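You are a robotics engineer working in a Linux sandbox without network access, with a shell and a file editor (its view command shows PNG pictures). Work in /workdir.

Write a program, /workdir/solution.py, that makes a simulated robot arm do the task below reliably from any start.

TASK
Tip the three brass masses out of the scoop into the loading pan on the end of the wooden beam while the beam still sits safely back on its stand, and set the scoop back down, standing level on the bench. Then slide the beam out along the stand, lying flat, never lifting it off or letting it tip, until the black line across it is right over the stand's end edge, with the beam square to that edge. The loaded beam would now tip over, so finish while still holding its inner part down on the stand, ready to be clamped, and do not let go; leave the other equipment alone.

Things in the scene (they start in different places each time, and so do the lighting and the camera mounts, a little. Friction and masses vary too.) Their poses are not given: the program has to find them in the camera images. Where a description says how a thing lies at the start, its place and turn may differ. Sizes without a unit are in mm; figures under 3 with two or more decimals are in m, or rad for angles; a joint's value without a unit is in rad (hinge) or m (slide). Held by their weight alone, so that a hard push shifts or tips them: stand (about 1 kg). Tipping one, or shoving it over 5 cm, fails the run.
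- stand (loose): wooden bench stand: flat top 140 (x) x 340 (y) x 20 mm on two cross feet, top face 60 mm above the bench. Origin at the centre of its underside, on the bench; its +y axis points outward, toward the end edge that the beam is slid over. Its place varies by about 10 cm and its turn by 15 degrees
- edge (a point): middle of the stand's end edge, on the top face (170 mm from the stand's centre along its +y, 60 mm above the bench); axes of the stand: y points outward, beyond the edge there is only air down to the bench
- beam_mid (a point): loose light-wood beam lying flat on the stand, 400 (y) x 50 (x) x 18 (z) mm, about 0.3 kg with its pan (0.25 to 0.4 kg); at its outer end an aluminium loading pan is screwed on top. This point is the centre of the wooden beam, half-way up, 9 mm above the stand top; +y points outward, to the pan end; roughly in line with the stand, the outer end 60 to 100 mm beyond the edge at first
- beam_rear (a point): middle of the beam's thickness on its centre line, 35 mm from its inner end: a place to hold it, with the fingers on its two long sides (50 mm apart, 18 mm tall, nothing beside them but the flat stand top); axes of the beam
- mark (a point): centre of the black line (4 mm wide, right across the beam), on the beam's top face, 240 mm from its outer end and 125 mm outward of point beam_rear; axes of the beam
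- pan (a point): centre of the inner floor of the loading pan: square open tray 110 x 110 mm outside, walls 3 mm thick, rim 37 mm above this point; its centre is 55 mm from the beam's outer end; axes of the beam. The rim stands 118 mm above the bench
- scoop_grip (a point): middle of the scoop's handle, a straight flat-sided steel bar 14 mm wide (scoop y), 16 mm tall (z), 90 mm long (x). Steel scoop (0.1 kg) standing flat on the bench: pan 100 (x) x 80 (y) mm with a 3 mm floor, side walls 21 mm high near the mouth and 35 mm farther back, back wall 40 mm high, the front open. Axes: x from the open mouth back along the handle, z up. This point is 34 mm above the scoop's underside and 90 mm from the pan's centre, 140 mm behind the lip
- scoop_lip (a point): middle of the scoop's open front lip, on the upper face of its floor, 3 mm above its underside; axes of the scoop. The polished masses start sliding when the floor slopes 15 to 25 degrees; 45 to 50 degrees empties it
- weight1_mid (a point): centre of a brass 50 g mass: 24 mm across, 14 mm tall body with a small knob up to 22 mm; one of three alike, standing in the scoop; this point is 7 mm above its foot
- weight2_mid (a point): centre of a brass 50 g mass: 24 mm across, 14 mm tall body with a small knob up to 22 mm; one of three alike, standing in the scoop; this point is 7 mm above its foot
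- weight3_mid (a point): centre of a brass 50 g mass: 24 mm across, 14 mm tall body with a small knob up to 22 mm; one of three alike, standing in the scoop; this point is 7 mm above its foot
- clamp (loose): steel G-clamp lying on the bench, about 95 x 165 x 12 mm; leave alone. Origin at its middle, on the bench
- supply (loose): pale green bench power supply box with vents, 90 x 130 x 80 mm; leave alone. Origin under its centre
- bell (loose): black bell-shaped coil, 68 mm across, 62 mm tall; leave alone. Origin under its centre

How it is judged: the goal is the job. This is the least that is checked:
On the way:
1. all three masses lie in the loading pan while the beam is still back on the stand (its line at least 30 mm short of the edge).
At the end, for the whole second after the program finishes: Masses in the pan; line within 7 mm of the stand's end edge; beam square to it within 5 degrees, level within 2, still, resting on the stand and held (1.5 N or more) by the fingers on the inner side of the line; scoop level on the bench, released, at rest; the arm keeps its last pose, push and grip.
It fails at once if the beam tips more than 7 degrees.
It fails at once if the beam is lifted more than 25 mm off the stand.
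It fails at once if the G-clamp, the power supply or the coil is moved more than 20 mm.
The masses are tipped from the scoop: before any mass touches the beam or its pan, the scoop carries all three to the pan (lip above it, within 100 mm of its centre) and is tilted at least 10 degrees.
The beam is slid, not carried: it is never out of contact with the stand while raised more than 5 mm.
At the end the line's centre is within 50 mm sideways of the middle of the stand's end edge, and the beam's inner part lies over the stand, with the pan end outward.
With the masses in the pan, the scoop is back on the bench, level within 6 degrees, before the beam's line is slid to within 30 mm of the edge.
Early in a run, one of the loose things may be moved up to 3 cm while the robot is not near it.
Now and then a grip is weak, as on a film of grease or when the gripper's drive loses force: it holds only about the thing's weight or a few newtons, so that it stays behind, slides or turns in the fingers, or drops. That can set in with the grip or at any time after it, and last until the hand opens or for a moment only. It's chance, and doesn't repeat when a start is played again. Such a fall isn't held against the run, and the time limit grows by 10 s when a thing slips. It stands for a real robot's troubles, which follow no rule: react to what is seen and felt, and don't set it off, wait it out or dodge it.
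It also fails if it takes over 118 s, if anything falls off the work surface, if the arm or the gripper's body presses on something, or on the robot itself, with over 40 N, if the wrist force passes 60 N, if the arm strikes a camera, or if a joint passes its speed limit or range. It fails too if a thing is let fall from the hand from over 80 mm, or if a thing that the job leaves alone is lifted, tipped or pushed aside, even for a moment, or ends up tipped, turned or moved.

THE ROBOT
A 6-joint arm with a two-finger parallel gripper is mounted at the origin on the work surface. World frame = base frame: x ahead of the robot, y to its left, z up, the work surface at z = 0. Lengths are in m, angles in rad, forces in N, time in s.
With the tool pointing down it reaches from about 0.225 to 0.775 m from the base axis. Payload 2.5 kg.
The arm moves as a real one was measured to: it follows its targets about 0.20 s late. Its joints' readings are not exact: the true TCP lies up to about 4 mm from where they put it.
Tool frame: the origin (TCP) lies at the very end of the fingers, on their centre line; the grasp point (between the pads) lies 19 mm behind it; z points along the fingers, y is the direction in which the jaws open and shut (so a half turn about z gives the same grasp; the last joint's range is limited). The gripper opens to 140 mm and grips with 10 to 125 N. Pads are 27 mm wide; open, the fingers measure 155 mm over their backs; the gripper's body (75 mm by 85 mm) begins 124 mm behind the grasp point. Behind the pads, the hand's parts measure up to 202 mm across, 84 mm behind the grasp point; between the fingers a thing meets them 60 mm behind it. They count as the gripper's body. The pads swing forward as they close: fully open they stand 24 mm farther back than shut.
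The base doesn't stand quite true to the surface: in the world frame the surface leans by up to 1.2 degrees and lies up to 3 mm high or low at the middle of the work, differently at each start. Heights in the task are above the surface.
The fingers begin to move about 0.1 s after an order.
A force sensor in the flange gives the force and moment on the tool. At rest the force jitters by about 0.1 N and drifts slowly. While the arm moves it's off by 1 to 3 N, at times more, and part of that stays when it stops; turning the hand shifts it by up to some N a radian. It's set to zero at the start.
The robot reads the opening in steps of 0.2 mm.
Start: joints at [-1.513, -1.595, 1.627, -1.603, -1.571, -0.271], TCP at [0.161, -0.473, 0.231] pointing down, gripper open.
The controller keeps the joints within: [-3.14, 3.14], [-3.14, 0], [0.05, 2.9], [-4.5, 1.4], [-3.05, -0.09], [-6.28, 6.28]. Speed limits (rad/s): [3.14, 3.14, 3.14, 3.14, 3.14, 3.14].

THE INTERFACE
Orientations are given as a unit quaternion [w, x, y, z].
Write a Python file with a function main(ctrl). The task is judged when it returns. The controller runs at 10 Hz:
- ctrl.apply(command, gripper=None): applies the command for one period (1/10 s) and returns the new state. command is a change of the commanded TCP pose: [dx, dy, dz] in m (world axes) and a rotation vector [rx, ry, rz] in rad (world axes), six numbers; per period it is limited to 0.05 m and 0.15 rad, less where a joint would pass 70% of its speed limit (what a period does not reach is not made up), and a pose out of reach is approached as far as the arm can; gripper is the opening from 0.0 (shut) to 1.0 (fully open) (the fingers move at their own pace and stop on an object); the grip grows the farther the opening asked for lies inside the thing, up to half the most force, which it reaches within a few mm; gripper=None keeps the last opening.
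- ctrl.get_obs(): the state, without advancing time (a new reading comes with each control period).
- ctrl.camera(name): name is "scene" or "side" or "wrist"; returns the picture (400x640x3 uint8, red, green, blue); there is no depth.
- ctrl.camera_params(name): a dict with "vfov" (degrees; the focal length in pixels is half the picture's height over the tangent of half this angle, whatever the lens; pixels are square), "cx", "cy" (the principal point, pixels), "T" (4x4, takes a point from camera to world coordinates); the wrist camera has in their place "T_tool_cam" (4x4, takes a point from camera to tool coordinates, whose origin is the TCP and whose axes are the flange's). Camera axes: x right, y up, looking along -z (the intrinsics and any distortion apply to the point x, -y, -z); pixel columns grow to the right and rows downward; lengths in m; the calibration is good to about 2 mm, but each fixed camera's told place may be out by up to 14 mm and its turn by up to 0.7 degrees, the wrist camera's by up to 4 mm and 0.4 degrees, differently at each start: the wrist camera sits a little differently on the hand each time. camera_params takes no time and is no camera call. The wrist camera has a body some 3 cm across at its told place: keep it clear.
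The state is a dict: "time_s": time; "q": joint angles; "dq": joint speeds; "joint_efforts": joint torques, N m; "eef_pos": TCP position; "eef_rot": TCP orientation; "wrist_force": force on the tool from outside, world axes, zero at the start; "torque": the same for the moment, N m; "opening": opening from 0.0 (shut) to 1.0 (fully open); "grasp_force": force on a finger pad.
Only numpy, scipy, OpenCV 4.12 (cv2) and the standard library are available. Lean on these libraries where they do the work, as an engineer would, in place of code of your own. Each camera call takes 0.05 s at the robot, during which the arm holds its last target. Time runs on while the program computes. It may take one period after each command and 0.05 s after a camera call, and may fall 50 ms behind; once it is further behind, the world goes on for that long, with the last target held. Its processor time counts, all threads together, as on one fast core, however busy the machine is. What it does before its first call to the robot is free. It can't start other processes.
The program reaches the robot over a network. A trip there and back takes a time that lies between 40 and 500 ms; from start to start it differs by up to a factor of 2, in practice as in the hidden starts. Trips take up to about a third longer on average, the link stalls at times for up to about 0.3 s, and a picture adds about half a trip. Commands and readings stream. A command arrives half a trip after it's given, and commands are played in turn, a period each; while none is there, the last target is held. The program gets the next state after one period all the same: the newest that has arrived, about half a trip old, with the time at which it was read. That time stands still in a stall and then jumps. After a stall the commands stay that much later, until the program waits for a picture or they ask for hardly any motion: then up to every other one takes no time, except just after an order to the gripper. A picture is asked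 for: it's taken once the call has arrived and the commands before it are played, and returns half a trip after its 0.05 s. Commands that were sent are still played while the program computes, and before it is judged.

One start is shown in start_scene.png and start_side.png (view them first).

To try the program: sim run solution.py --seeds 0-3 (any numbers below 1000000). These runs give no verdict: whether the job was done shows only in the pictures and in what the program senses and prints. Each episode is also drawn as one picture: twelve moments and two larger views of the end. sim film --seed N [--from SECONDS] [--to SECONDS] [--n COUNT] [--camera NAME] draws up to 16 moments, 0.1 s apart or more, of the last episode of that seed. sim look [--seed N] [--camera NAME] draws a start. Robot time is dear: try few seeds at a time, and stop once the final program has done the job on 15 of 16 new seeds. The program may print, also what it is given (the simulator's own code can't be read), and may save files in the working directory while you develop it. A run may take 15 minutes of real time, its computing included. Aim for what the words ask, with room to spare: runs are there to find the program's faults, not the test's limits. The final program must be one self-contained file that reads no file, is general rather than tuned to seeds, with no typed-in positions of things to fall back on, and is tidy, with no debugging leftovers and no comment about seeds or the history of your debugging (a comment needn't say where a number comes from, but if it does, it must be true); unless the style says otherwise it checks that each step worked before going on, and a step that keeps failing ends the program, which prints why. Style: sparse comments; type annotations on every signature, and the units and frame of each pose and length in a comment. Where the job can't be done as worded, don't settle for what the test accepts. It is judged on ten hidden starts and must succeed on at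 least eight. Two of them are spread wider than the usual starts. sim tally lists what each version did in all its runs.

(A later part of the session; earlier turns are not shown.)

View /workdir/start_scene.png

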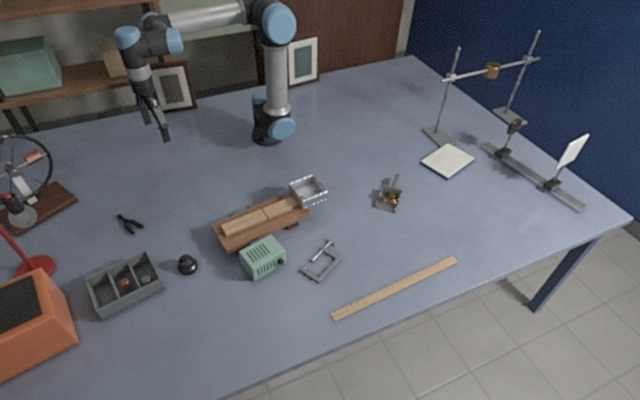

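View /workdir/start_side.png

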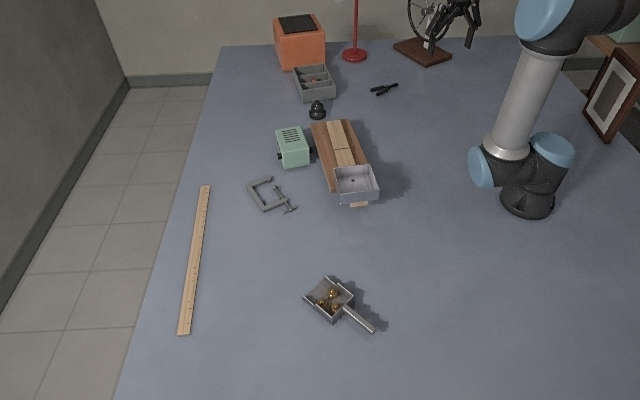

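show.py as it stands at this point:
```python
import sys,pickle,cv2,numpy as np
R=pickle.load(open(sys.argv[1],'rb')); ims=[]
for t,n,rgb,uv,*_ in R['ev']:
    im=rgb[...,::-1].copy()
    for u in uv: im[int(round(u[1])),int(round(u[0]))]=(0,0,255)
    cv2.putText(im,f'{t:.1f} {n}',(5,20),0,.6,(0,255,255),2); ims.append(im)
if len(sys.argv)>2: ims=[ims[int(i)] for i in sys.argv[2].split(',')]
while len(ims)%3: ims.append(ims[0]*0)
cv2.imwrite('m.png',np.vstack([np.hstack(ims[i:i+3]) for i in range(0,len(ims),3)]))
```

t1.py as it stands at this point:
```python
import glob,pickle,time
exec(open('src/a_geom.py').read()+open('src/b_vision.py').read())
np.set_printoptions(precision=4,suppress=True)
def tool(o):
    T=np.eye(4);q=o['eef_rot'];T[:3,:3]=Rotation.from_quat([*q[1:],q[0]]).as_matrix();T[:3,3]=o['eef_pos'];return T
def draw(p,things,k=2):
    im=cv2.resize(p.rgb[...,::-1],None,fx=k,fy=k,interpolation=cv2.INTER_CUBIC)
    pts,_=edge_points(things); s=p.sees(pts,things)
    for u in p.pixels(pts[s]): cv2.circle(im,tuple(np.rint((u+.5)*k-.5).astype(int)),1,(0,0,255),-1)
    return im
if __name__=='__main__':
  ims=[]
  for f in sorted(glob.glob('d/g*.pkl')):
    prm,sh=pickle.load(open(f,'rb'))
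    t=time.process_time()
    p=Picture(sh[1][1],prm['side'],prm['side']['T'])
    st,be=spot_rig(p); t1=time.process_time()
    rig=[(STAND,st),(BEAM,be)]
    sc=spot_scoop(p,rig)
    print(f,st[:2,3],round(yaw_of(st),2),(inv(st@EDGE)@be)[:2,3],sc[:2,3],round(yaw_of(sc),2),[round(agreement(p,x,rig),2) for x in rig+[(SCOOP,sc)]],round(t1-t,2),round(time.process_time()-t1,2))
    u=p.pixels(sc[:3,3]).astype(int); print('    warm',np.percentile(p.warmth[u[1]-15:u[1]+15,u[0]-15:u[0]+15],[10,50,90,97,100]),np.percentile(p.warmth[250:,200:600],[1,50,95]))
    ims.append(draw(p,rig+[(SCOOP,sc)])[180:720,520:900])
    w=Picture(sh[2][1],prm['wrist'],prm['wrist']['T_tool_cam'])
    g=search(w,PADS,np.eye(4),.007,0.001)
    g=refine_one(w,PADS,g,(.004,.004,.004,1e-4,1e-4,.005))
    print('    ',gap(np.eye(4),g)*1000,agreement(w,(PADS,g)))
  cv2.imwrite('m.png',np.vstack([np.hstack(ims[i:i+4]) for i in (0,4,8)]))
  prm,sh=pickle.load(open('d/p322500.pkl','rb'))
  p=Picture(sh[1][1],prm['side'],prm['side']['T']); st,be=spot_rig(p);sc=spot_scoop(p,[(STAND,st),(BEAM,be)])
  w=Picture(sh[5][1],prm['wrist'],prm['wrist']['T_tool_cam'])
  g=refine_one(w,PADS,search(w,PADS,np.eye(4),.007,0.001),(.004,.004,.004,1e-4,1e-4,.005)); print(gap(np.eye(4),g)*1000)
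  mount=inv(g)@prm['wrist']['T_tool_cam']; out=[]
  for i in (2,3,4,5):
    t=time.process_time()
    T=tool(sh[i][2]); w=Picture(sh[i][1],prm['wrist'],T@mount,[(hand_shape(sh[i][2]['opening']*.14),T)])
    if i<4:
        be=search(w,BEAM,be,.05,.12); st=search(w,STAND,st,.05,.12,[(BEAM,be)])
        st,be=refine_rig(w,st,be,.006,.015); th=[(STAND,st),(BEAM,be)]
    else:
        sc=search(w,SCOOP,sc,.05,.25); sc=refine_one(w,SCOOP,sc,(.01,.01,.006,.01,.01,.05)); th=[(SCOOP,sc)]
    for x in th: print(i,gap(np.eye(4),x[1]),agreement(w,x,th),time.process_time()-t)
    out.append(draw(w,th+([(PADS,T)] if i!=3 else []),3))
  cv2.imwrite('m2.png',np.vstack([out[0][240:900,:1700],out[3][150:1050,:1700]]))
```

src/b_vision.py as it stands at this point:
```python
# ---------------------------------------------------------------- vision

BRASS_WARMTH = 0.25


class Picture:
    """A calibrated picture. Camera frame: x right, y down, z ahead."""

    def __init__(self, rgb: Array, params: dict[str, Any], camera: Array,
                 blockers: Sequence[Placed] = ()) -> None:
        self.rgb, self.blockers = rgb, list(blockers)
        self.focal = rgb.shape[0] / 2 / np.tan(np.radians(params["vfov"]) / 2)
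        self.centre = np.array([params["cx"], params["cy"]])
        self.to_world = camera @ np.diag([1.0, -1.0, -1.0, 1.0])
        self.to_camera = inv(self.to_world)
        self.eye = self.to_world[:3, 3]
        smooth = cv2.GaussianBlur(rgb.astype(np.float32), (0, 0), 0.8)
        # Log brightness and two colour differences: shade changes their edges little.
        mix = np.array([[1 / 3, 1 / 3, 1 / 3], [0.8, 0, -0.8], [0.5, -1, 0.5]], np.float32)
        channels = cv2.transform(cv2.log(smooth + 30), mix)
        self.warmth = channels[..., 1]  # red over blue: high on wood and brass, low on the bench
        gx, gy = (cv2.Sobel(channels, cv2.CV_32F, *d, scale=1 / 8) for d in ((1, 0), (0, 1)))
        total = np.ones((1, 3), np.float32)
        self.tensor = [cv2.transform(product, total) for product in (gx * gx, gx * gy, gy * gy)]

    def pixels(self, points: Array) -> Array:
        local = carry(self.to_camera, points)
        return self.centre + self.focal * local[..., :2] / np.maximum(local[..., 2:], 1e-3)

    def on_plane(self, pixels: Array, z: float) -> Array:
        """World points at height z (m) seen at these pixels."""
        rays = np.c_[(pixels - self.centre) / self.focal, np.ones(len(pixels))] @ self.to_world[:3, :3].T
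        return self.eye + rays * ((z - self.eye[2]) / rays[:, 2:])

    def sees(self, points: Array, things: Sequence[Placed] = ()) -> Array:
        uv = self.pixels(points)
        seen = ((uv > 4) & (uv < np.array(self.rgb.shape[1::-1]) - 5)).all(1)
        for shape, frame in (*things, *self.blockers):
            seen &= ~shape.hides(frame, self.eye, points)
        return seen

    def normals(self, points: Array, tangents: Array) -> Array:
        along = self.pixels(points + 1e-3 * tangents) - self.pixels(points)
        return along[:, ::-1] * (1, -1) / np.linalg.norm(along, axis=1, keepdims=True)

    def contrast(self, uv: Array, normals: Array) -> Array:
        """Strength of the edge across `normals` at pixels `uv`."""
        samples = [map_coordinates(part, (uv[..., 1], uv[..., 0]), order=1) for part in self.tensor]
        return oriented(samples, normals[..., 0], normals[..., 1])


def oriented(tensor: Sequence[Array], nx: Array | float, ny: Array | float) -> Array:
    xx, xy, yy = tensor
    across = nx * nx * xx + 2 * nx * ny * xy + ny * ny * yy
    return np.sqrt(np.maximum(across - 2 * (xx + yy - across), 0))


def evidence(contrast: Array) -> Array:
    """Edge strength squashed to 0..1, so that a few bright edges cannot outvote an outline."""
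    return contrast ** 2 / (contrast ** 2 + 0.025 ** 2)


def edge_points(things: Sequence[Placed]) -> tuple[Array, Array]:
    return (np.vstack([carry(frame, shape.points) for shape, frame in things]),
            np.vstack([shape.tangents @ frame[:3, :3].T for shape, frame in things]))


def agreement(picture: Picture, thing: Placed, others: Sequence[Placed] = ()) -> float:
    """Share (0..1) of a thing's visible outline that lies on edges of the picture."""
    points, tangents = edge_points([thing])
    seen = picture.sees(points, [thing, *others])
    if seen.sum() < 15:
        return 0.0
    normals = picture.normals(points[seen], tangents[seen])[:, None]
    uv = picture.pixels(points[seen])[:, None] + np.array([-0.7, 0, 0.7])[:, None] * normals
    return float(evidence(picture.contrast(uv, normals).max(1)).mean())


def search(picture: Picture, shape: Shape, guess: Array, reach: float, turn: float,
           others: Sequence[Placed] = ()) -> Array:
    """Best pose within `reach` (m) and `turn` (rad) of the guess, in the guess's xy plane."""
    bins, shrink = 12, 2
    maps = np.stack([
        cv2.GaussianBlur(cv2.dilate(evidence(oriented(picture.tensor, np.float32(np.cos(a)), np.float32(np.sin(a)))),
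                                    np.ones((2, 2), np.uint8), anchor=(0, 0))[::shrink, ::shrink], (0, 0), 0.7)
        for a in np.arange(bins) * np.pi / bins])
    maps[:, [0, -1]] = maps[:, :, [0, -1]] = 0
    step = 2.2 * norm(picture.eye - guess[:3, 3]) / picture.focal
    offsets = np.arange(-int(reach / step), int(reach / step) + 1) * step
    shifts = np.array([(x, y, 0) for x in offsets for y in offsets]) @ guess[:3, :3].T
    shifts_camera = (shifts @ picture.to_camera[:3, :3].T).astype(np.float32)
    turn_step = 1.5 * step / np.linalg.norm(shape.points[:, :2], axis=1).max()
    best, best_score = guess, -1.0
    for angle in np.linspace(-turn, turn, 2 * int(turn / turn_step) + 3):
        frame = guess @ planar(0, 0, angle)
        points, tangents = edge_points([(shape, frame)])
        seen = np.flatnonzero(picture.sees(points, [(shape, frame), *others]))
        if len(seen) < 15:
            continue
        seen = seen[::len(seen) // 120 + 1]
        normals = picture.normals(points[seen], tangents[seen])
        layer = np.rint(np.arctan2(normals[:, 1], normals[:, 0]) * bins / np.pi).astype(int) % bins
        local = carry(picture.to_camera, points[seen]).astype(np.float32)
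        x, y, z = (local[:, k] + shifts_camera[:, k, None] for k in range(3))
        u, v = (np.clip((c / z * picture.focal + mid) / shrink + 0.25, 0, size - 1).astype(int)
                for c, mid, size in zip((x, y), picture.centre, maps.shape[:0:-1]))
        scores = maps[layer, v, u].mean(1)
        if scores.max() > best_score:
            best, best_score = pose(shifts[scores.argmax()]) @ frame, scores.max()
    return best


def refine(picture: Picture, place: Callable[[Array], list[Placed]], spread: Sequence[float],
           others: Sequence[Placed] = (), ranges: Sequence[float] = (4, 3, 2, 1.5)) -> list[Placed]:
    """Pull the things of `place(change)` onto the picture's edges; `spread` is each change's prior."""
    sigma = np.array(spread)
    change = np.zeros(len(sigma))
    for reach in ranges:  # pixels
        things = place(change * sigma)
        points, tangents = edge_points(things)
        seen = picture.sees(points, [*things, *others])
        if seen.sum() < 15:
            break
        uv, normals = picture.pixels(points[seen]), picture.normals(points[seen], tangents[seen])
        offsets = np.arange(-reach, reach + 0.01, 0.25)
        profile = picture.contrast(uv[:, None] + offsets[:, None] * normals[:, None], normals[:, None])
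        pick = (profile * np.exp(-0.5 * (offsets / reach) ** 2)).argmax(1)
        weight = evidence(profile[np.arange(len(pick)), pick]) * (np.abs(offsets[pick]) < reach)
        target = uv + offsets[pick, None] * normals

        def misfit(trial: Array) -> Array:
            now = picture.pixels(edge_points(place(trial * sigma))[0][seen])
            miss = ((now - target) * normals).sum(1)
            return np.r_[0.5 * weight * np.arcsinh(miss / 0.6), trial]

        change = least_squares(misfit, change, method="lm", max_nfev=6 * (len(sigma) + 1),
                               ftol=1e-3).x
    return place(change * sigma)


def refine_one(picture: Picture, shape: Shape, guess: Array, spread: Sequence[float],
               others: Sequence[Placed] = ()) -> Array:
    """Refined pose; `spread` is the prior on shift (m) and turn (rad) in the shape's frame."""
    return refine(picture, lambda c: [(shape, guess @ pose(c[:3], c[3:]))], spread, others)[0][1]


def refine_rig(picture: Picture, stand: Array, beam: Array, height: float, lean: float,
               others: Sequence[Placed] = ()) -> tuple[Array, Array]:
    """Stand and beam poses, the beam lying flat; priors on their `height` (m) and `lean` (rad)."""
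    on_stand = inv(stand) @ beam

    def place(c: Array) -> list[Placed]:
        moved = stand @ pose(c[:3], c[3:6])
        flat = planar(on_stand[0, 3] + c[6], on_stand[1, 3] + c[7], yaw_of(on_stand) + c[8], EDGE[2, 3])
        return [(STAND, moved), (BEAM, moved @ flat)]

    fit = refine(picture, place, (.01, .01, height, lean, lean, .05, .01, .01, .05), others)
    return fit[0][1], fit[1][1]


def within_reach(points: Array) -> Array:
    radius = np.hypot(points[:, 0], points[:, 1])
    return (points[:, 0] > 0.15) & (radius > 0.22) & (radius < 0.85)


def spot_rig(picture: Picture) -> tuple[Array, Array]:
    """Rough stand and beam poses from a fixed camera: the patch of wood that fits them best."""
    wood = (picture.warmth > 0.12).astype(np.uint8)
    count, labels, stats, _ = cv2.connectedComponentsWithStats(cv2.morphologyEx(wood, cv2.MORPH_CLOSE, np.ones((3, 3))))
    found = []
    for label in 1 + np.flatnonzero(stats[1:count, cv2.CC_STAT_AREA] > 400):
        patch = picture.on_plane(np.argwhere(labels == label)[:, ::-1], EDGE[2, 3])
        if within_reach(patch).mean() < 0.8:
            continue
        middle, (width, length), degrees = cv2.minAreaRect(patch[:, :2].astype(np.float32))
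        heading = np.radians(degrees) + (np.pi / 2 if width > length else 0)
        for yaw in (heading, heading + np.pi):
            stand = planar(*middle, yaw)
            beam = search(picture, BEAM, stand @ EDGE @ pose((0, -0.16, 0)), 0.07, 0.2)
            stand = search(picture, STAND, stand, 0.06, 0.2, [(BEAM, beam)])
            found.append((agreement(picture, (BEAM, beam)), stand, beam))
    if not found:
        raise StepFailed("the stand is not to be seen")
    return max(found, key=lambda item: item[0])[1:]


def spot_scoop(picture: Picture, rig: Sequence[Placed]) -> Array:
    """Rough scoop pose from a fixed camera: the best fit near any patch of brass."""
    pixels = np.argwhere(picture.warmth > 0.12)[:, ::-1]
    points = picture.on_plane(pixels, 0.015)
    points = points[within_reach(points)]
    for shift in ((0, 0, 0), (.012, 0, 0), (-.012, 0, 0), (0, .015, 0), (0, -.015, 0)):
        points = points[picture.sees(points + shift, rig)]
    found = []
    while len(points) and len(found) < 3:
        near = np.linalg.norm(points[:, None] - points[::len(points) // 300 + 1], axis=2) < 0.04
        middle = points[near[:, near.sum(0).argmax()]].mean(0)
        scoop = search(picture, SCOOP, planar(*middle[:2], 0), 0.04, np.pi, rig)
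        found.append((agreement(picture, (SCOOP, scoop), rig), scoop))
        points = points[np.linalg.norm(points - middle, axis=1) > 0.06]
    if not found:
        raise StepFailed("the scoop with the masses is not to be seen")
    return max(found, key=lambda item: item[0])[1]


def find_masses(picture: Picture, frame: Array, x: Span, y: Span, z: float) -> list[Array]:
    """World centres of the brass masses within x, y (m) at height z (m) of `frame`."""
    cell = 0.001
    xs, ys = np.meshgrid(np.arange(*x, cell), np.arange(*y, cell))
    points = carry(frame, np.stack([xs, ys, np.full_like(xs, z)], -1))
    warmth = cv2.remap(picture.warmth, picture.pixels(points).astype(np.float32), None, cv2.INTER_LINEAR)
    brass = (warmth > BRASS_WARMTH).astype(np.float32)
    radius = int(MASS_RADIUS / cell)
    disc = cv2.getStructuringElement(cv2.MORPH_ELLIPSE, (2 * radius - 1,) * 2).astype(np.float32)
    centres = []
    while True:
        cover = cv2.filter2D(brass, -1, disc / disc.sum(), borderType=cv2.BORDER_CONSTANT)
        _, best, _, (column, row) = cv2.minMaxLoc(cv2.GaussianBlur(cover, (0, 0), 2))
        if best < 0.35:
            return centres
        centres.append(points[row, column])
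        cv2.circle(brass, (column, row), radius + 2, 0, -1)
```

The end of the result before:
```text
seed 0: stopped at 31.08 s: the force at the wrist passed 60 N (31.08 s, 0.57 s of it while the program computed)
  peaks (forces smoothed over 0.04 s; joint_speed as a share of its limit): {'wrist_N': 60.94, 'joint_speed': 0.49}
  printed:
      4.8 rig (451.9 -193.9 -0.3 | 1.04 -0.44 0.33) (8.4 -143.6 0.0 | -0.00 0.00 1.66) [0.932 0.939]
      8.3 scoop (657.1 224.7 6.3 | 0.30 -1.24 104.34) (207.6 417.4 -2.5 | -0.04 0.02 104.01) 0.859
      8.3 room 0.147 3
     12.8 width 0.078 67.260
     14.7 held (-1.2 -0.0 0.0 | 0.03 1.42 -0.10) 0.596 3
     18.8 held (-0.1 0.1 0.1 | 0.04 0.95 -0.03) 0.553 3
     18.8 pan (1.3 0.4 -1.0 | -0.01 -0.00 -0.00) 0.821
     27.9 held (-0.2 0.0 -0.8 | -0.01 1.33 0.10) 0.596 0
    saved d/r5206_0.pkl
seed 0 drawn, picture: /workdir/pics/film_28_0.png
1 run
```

```bash
cd /workdir; python3 show.py d/r5206_0.pkl; cat > tr.py <<'E'
import sys,pickle,numpy as np
np.set_printoptions(precision=2,suppress=True,linewidth=200)
R=pickle.load(open(sys.argv[1],'rb')); a,b=map(float,sys.argv[2:4]); st=int(sys.argv[4]) if len(sys.argv)>4 else 1
c=np.zeros(3)
for i,(cmd,g,o) in enumerate(R['obs']):
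    c+=cmd[:3]
    if a<=o['time_s']<=b and (i%st==0 or g is not None): print('%.2f'%o['time_s'],'cz %.2f'%(c[2]*1e3+231.2),o['eef_pos']*1e3,'F',o['wrist_force'],'T',o['torque'],'w %.1f'%(o['opening']*140),'g %.1f'%o['grasp_force'],g if g is not None else '')
E
python3 tr.py d/r5206_0.pkl 11 14.7; python3 tr.py d/r5206_0.pkl 28 32
```

View /workdir/m.png

View /workdir/pics/film_28_0.png

```text
11.00 cz 11.10 [652.16 244.07  38.65] F [ 0.92 -0.06 -0.22] T [-0.01 -0.01  0.  ] w 104.1 g 0.0 
11.10 cz 6.66 [652.18 244.06  34.43] F [ 0.53 -0.66  0.04] T [-0.02 -0.01  0.  ] w 104.1 g 0.0 
11.20 cz 6.66 [652.17 244.06  30.04] F [ 0.31  0.21 -0.08] T [-0.01  0.   -0.  ] w 104.1 g 0.0 
11.28 cz 6.66 [652.15 244.07  26.73] F [-0.05 -0.1   0.23] T [-0.02 -0.    0.01] w 104.1 g 0.0 
11.40 cz 6.66 [652.15 244.09  21.2 ] F [ 0.54 -0.25  0.31] T [-0.02 -0.03  0.  ] w 104.1 g 0.0 
11.50 cz 6.66 [652.16 244.06  16.77] F [ 0.49 -0.01 -0.45] T [-0.02 -0.    0.  ] w 104.1 g 0.0 
11.59 cz 6.66 [652.17 244.08  12.73] F [0.52 0.2  0.53] T [-0.   -0.01  0.01] w 104.1 g 0.0 
11.66 cz 6.66 [652.11 244.04  10.16] F [ 0.65 -0.32  0.27] T [-0.02 -0.01  0.  ] w 104.1 g 0.0 
11.79 cz 6.66 [652.07 244.04   7.61] F [ 0.91 -0.12 -0.29] T [-0.01 -0.01 -0.  ] w 104.1 g 0.0 
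11.89 cz 6.66 [652.11 244.05   6.99] F [ 1.2  -0.34 -0.07] T [-0.02 -0.02  0.  ] w 104.1 g 0.0 0.46428571428571425
11.95 cz 6.66 [652.12 244.07   6.81] F [ 1.02 -0.15 -0.15] T [-0.02 -0.03  0.01] w 104.1 g 0.0 
12.09 cz 6.66 [652.13 244.07   6.72] F [ 1.1  -0.01  0.26] T [-0.01 -0.02  0.  ] w 104.1 g 0.0 
12.17 cz 6.66 [652.1  244.1    6.67] F [ 0.81 -0.11  0.08] T [-0.01 -0.02 -0.  ] w 104.1 g 0.0 
12.26 cz 6.66 [652.13 244.09   6.66] F [ 1.04 -0.06  0.09] T [-0.01 -0.02  0.01] w 104.1 g 0.0 
12.38 cz 6.66 [652.12 244.1    6.65] F [ 0.88  0.19 -0.06] T [-0.01 -0.03 -0.  ] w 96.1 g 0.0 
12.49 cz 6.66 [652.44 244.13   7.16] F [ 0.39 -0.06 -2.25] T [-0.06  0.08 -0.01] w 78.0 g 66.9 
12.59 cz 6.66 [652.36 244.1    7.04] F [0.77 0.06 3.77] T [-0.03  0.19  0.  ] w 78.0 g 67.3 
12.66 cz 6.66 [652.36 244.11   7.06] F [1.26 0.15 4.2 ] T [-0.05  0.2   0.01] w 78.0 g 67.3 
12.80 cz 6.66 [652.38 244.09   7.04] F [0.96 0.1  4.02] T [-0.03  0.19  0.  ] w 78.0 g 67.3 
12.90 cz 9.99 [652.35 244.13   7.04] F [1.03 0.18 4.04] T [-0.03  0.19  0.  ] w 78.0 g 67.3 
13.00 cz 16.66 [652.35 244.09   7.05] F [ 1.03 -0.04  3.77] T [-0.05  0.19 -0.  ] w 78.0 g 67.3 
13.06 cz 23.32 [652.34 244.09   7.03] F [ 0.98 -0.07  3.73] T [-0.04  0.2   0.  ] w 78.0 g 67.3 
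13.18 cz 26.66 [652.36 244.11   7.03] F [0.94 0.07 3.83] T [-0.04  0.2   0.01] w 78.0 g 67.3 
13.29 cz 26.66 [652.27 244.14   6.94] F [ 2.12  0.35 -0.2 ] T [ 0.06 -0.28 -0.  ] w 79.2 g 30.3 
13.38 cz 26.66 [652.03 244.05   7.07] F [ 1.18  0.1  -1.69] T [-0.   -0.06  0.01] w 79.4 g 18.2 
13.50 cz 26.66 [651.97 244.    10.39] F [ 0.58  0.18 -1.74] T [-0.02 -0.01  0.01] w 79.4 g 16.6 
13.58 cz 26.66 [651.88 244.03  14.5 ] F [ 0.33 -0.26 -1.52] T [-0.07  0.14  0.  ] w 79.4 g 14.9 
13.70 cz 26.66 [652.28 244.1   21.17] F [1.61 0.23 0.04] T [ 0.04 -0.14 -0.  ] w 77.0 g 70.2 
13.79 cz 26.66 [652.08 244.08  23.98] F [ 0.38 -0.23 -2.37] T [-0.01  0.    0.  ] w 77.0 g 70.2 
13.88 cz 26.66 [652.02 244.06  25.33] F [ 0.39  0.23 -2.3 ] T [-0.    0.01  0.  ] w 77.0 g 70.2 
13.96 cz 26.66 [651.96 244.03  25.86] F [ 0.01  0.12 -2.15] T [ 0.01  0.01 -0.  ] w 77.0 g 70.2 
28.05 cz 19.40 [651.67 245.1   27.04] F [ 0.43 -0.02 -0.79] T [-0.08 -0.03  0.  ] w 77.0 g 70.2 
28.14 cz 16.81 [651.71 245.11  27.08] F [ 0.54  0.13 -0.99] T [-0.08 -0.03  0.01] w 77.0 g 70.2 
28.28 cz 16.81 [651.69 245.11  27.01] F [ 0.32  0.14 -0.74] T [-0.08 -0.02  0.  ] w 77.0 g 70.2 
28.37 cz 16.81 [651.73 245.1   27.  ] F [ 0.33  0.11 -0.56] T [-0.07 -0.02  0.01] w 77.0 g 70.2 
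28.42 cz 16.81 [651.75 245.19  26.62] F [ 0.11  0.32 -0.25] T [-0.06 -0.03  0.  ] w 77.0 g 70.2 
28.42 cz 16.81 [651.75 245.19  26.62] F [ 0.11  0.32 -0.25] T [-0.06 -0.03  0.  ] w 77.0 g 70.2 
28.68 cz 16.81 [652.33 245.56  20.83] F [-0.3   2.58 11.29] T [ 0.21  0.45 -0.07] w 77.0 g 71.3 
28.75 cz 16.81 [652.55 245.69  19.88] F [-4.08  1.9  19.51] T [ 0.14  1.81 -0.01] w 77.0 g 72.1 
28.86 cz 16.81 [652.8  245.74  19.76] F [-7.03  0.69 31.03] T [-0.31  3.5   0.11] w 77.0 g 73.1 
28.93 cz 16.81 [652.87 245.77  19.74] F [-7.75 -0.03 31.37] T [-0.31  3.58  0.09] w 77.0 g 73.2 
29.07 cz 16.81 [652.86 245.78  19.7 ] F [-8.49 -0.44 33.19] T [-0.43  3.91  0.12] w 77.0 g 73.3 
29.16 cz 16.81 [652.85 245.79  19.72] F [-8.26 -0.42 33.48] T [-0.47  3.97  0.11] w 77.0 g 73.3 
29.27 cz 16.81 [652.88 245.78  19.71] F [-8.27 -0.45 33.34] T [-0.44  3.95  0.16] w 77.0 g 73.3 
29.36 cz 16.81 [652.87 245.8   19.73] F [-8.25 -0.41 33.38] T [-0.45  3.96  0.14] w 77.0 g 73.3 
29.41 cz 16.81 [652.88 245.79  19.73] F [-8.35 -0.48 33.65] T [-0.44  3.96  0.14] w 77.0 g 73.3 
29.57 cz 16.81 [652.88 245.81  19.74] F [-8.41 -0.42 33.32] T [-0.45  3.95  0.14] w 77.0 g 73.3 
29.68 cz 16.81 [652.9  245.79  19.71] F [-8.43 -0.36 33.41] T [-0.45  3.96  0.14] w 77.0 g 73.3 
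29.77 cz 16.81 [652.9  245.8   19.75] F [-8.45 -0.25 33.47] T [-0.45  3.95  0.15] w 77.0 g 73.3 
29.86 cz 16.81 [652.88 245.83  19.74] F [-8.11 -0.21 33.47] T [-0.46  3.95  0.15] w 77.0 g 73.3 
29.93 cz 16.81 [652.87 245.82  19.73] F [-8.3  -0.32 33.48] T [-0.43  3.96  0.15] w 77.0 g 73.3 
30.06 cz 16.81 [652.87 245.75  19.7 ] F [-8.24 -0.16 33.56] T [-0.44  3.95  0.15] w 77.0 g 73.3 
30.15 cz 16.81 [652.88 245.79  19.72] F [-8.46 -0.53 33.46] T [-0.45  3.96  0.14] w 77.0 g 73.3 
30.15 cz 15.94 [652.88 245.79  19.72] F [-8.46 -0.53 33.46] T [-0.45  3.96  0.14] w 77.0 g 73.3 
30.37 cz 15.06 [652.85 245.8   19.7 ] F [-8.44 -0.33 33.66] T [-0.44  3.95  0.15] w 77.0 g 73.3 
30.48 cz 14.19 [652.86 245.78  19.68] F [-8.44 -0.35 33.23] T [-0.44  3.95  0.14] w 77.0 g 73.3 
30.58 cz 13.31 [652.9  245.8   19.71] F [-8.5  -0.38 33.16] T [-0.44  3.96  0.15] w 77.0 g 73.3 
30.68 cz 12.44 [652.9  245.76  19.7 ] F [-8.4  -0.41 33.54] T [-0.45  3.98  0.14] w 77.0 g 73.3 
30.78 cz 11.56 [652.9  245.78  19.62] F [-6.61 -0.31 33.45] T [-0.36  3.28  0.08] w 77.0 g 73.3 
30.88 cz 10.69 [653.01 245.82  19.55] F [-13.05  -2.11  44.47] T [-0.67  5.72  0.26] w 77.0 g 74.2
```

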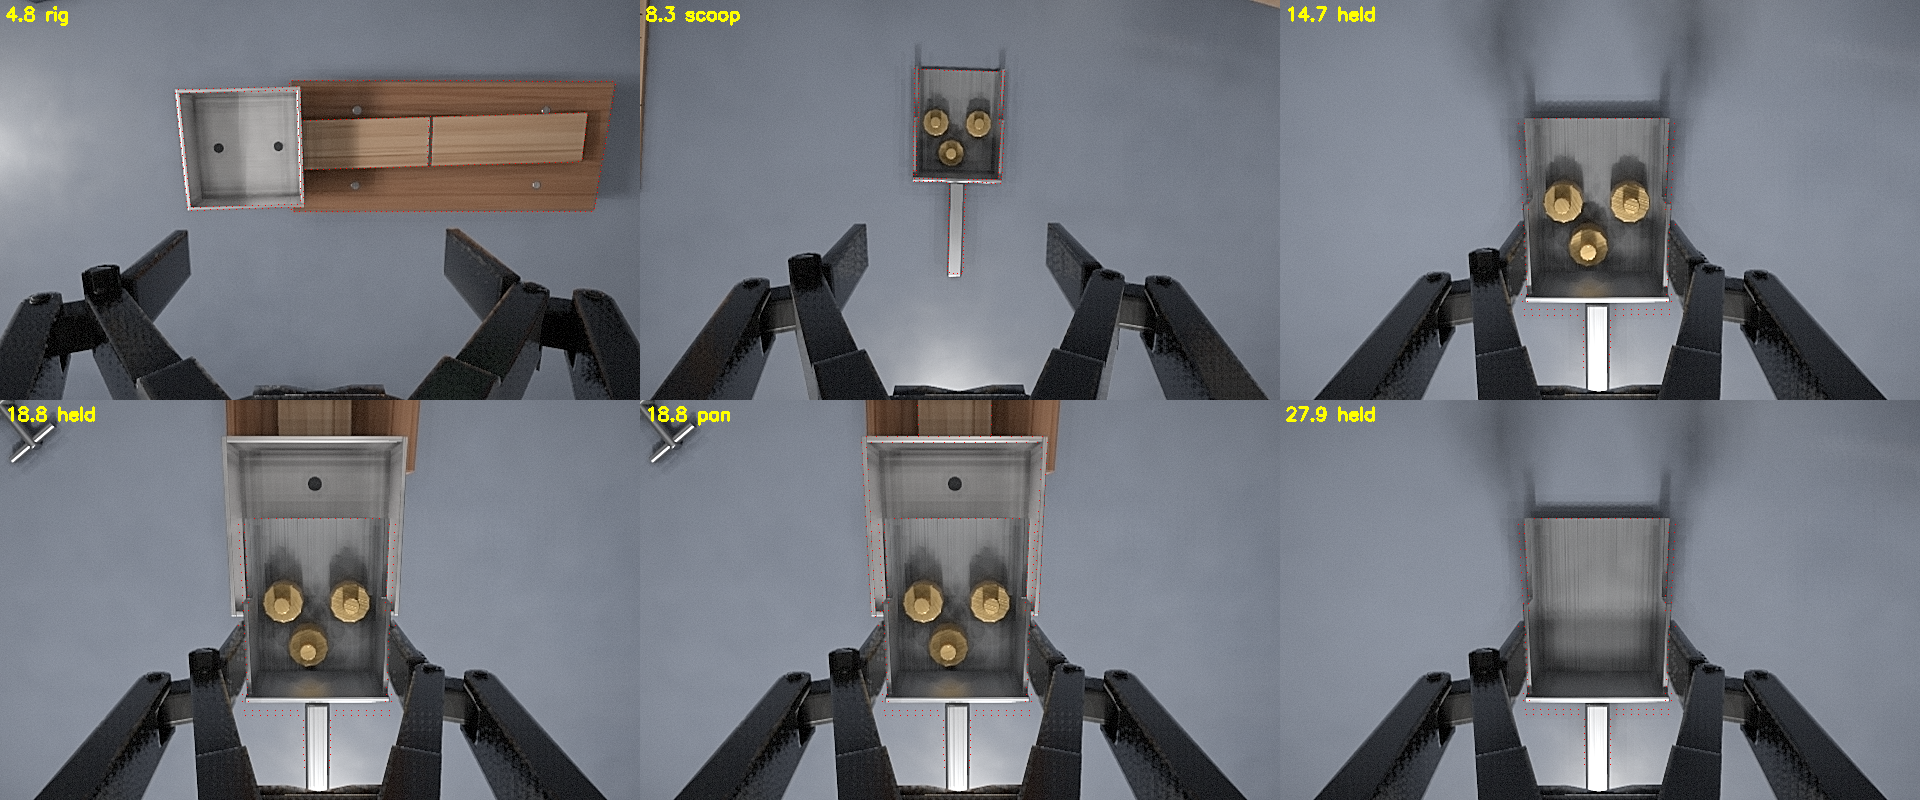

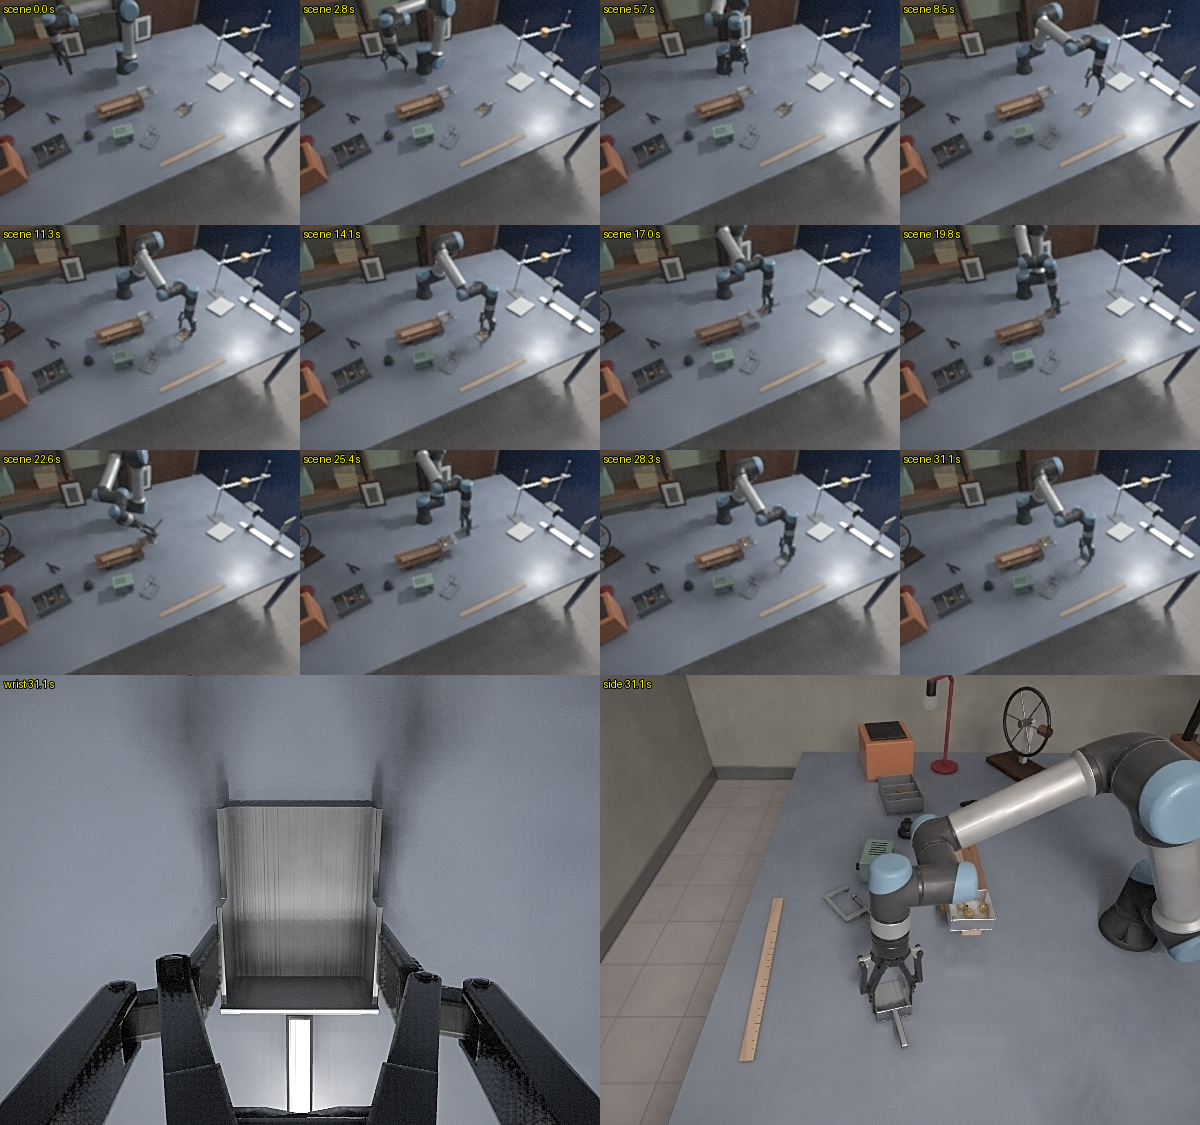

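```bash
cd /workdir; python3 - <<'E'
s=open('src/b_vision.py').read()
s=s.replace('''           others: Sequence[Placed] = ()) -> Array:
    """Best pose within `reach` (m) and `turn` (rad) of the guess, in the guess's xy plane."""
''','''           others: Sequence[Placed] = (), plane: Array = np.eye(4)) -> Array:
    """Best pose within `reach` (m) and `turn` (rad) of the guess, in the xy of `plane` (shape's frame)."""
''')
s=s.replace("@ guess[:3, :3].T","@ (guess @ plane)[:3, :3].T")
s=s.replace("frame = guess @ planar(0, 0, angle)","frame = guess @ plane @ planar(0, 0, angle) @ inv(plane)")
open('src/b_vision.py','w').write(s)
E
cat > t2.py <<'E'
from t1 import *
R=pickle.load(open('d/r5206_0.pkl','rb')); out=[]
for k in (1,2,3,5):
    t,n,rgb,uv,cam,fr=R['ev'][k]
    o=[o for nn,im,o in R['pics'] if im is rgb][0]
    p=Picture(rgb,R['prm']['wrist'],cam@np.diag([1,-1,-1,1]),[(hand_shape(o['opening']*.14),tool(o))])
    t0=time.process_time()
    s=search(p,SCOOP,fr[0],.025,.4,plane=pose((.02,0,.025),(np.pi/2,0,0)))
    s=refine_one(p,SCOOP,s,(.003, .003, .003, .01, .03, .01))
    print(gap(np.eye(4),inv(fr[0])@s),agreement(p,(SCOOP,s)),time.process_time()-t0)
    out.append(draw(p,[(SCOOP,s)],4)[200:1600,900:1650])
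cv2.imwrite('m.png',np.hstack([out[0],out[1],out[3]]))
E
python3 t2.py
```

View /workdir/m.png

```text
[-0.0067  0.0002 -0.0121 -0.0004  0.3968 -0.0006] 0.8841873474593213 0.059892930000000066
[ 0.0004  0.0001 -0.0136 -0.0003 -0.0184  0.0013] 0.8738274527433578 0.11908051000000008
[ 0.0005 -0.0003 -0.0131 -0.0011 -0.0339  0.0055] 0.8826111956070933 0.12960926000000006
[ 0.0012 -0.0001 -0.0125  0.0001 -0.0685  0.0007] 0.9049799598051856 0.12213395000000005
```

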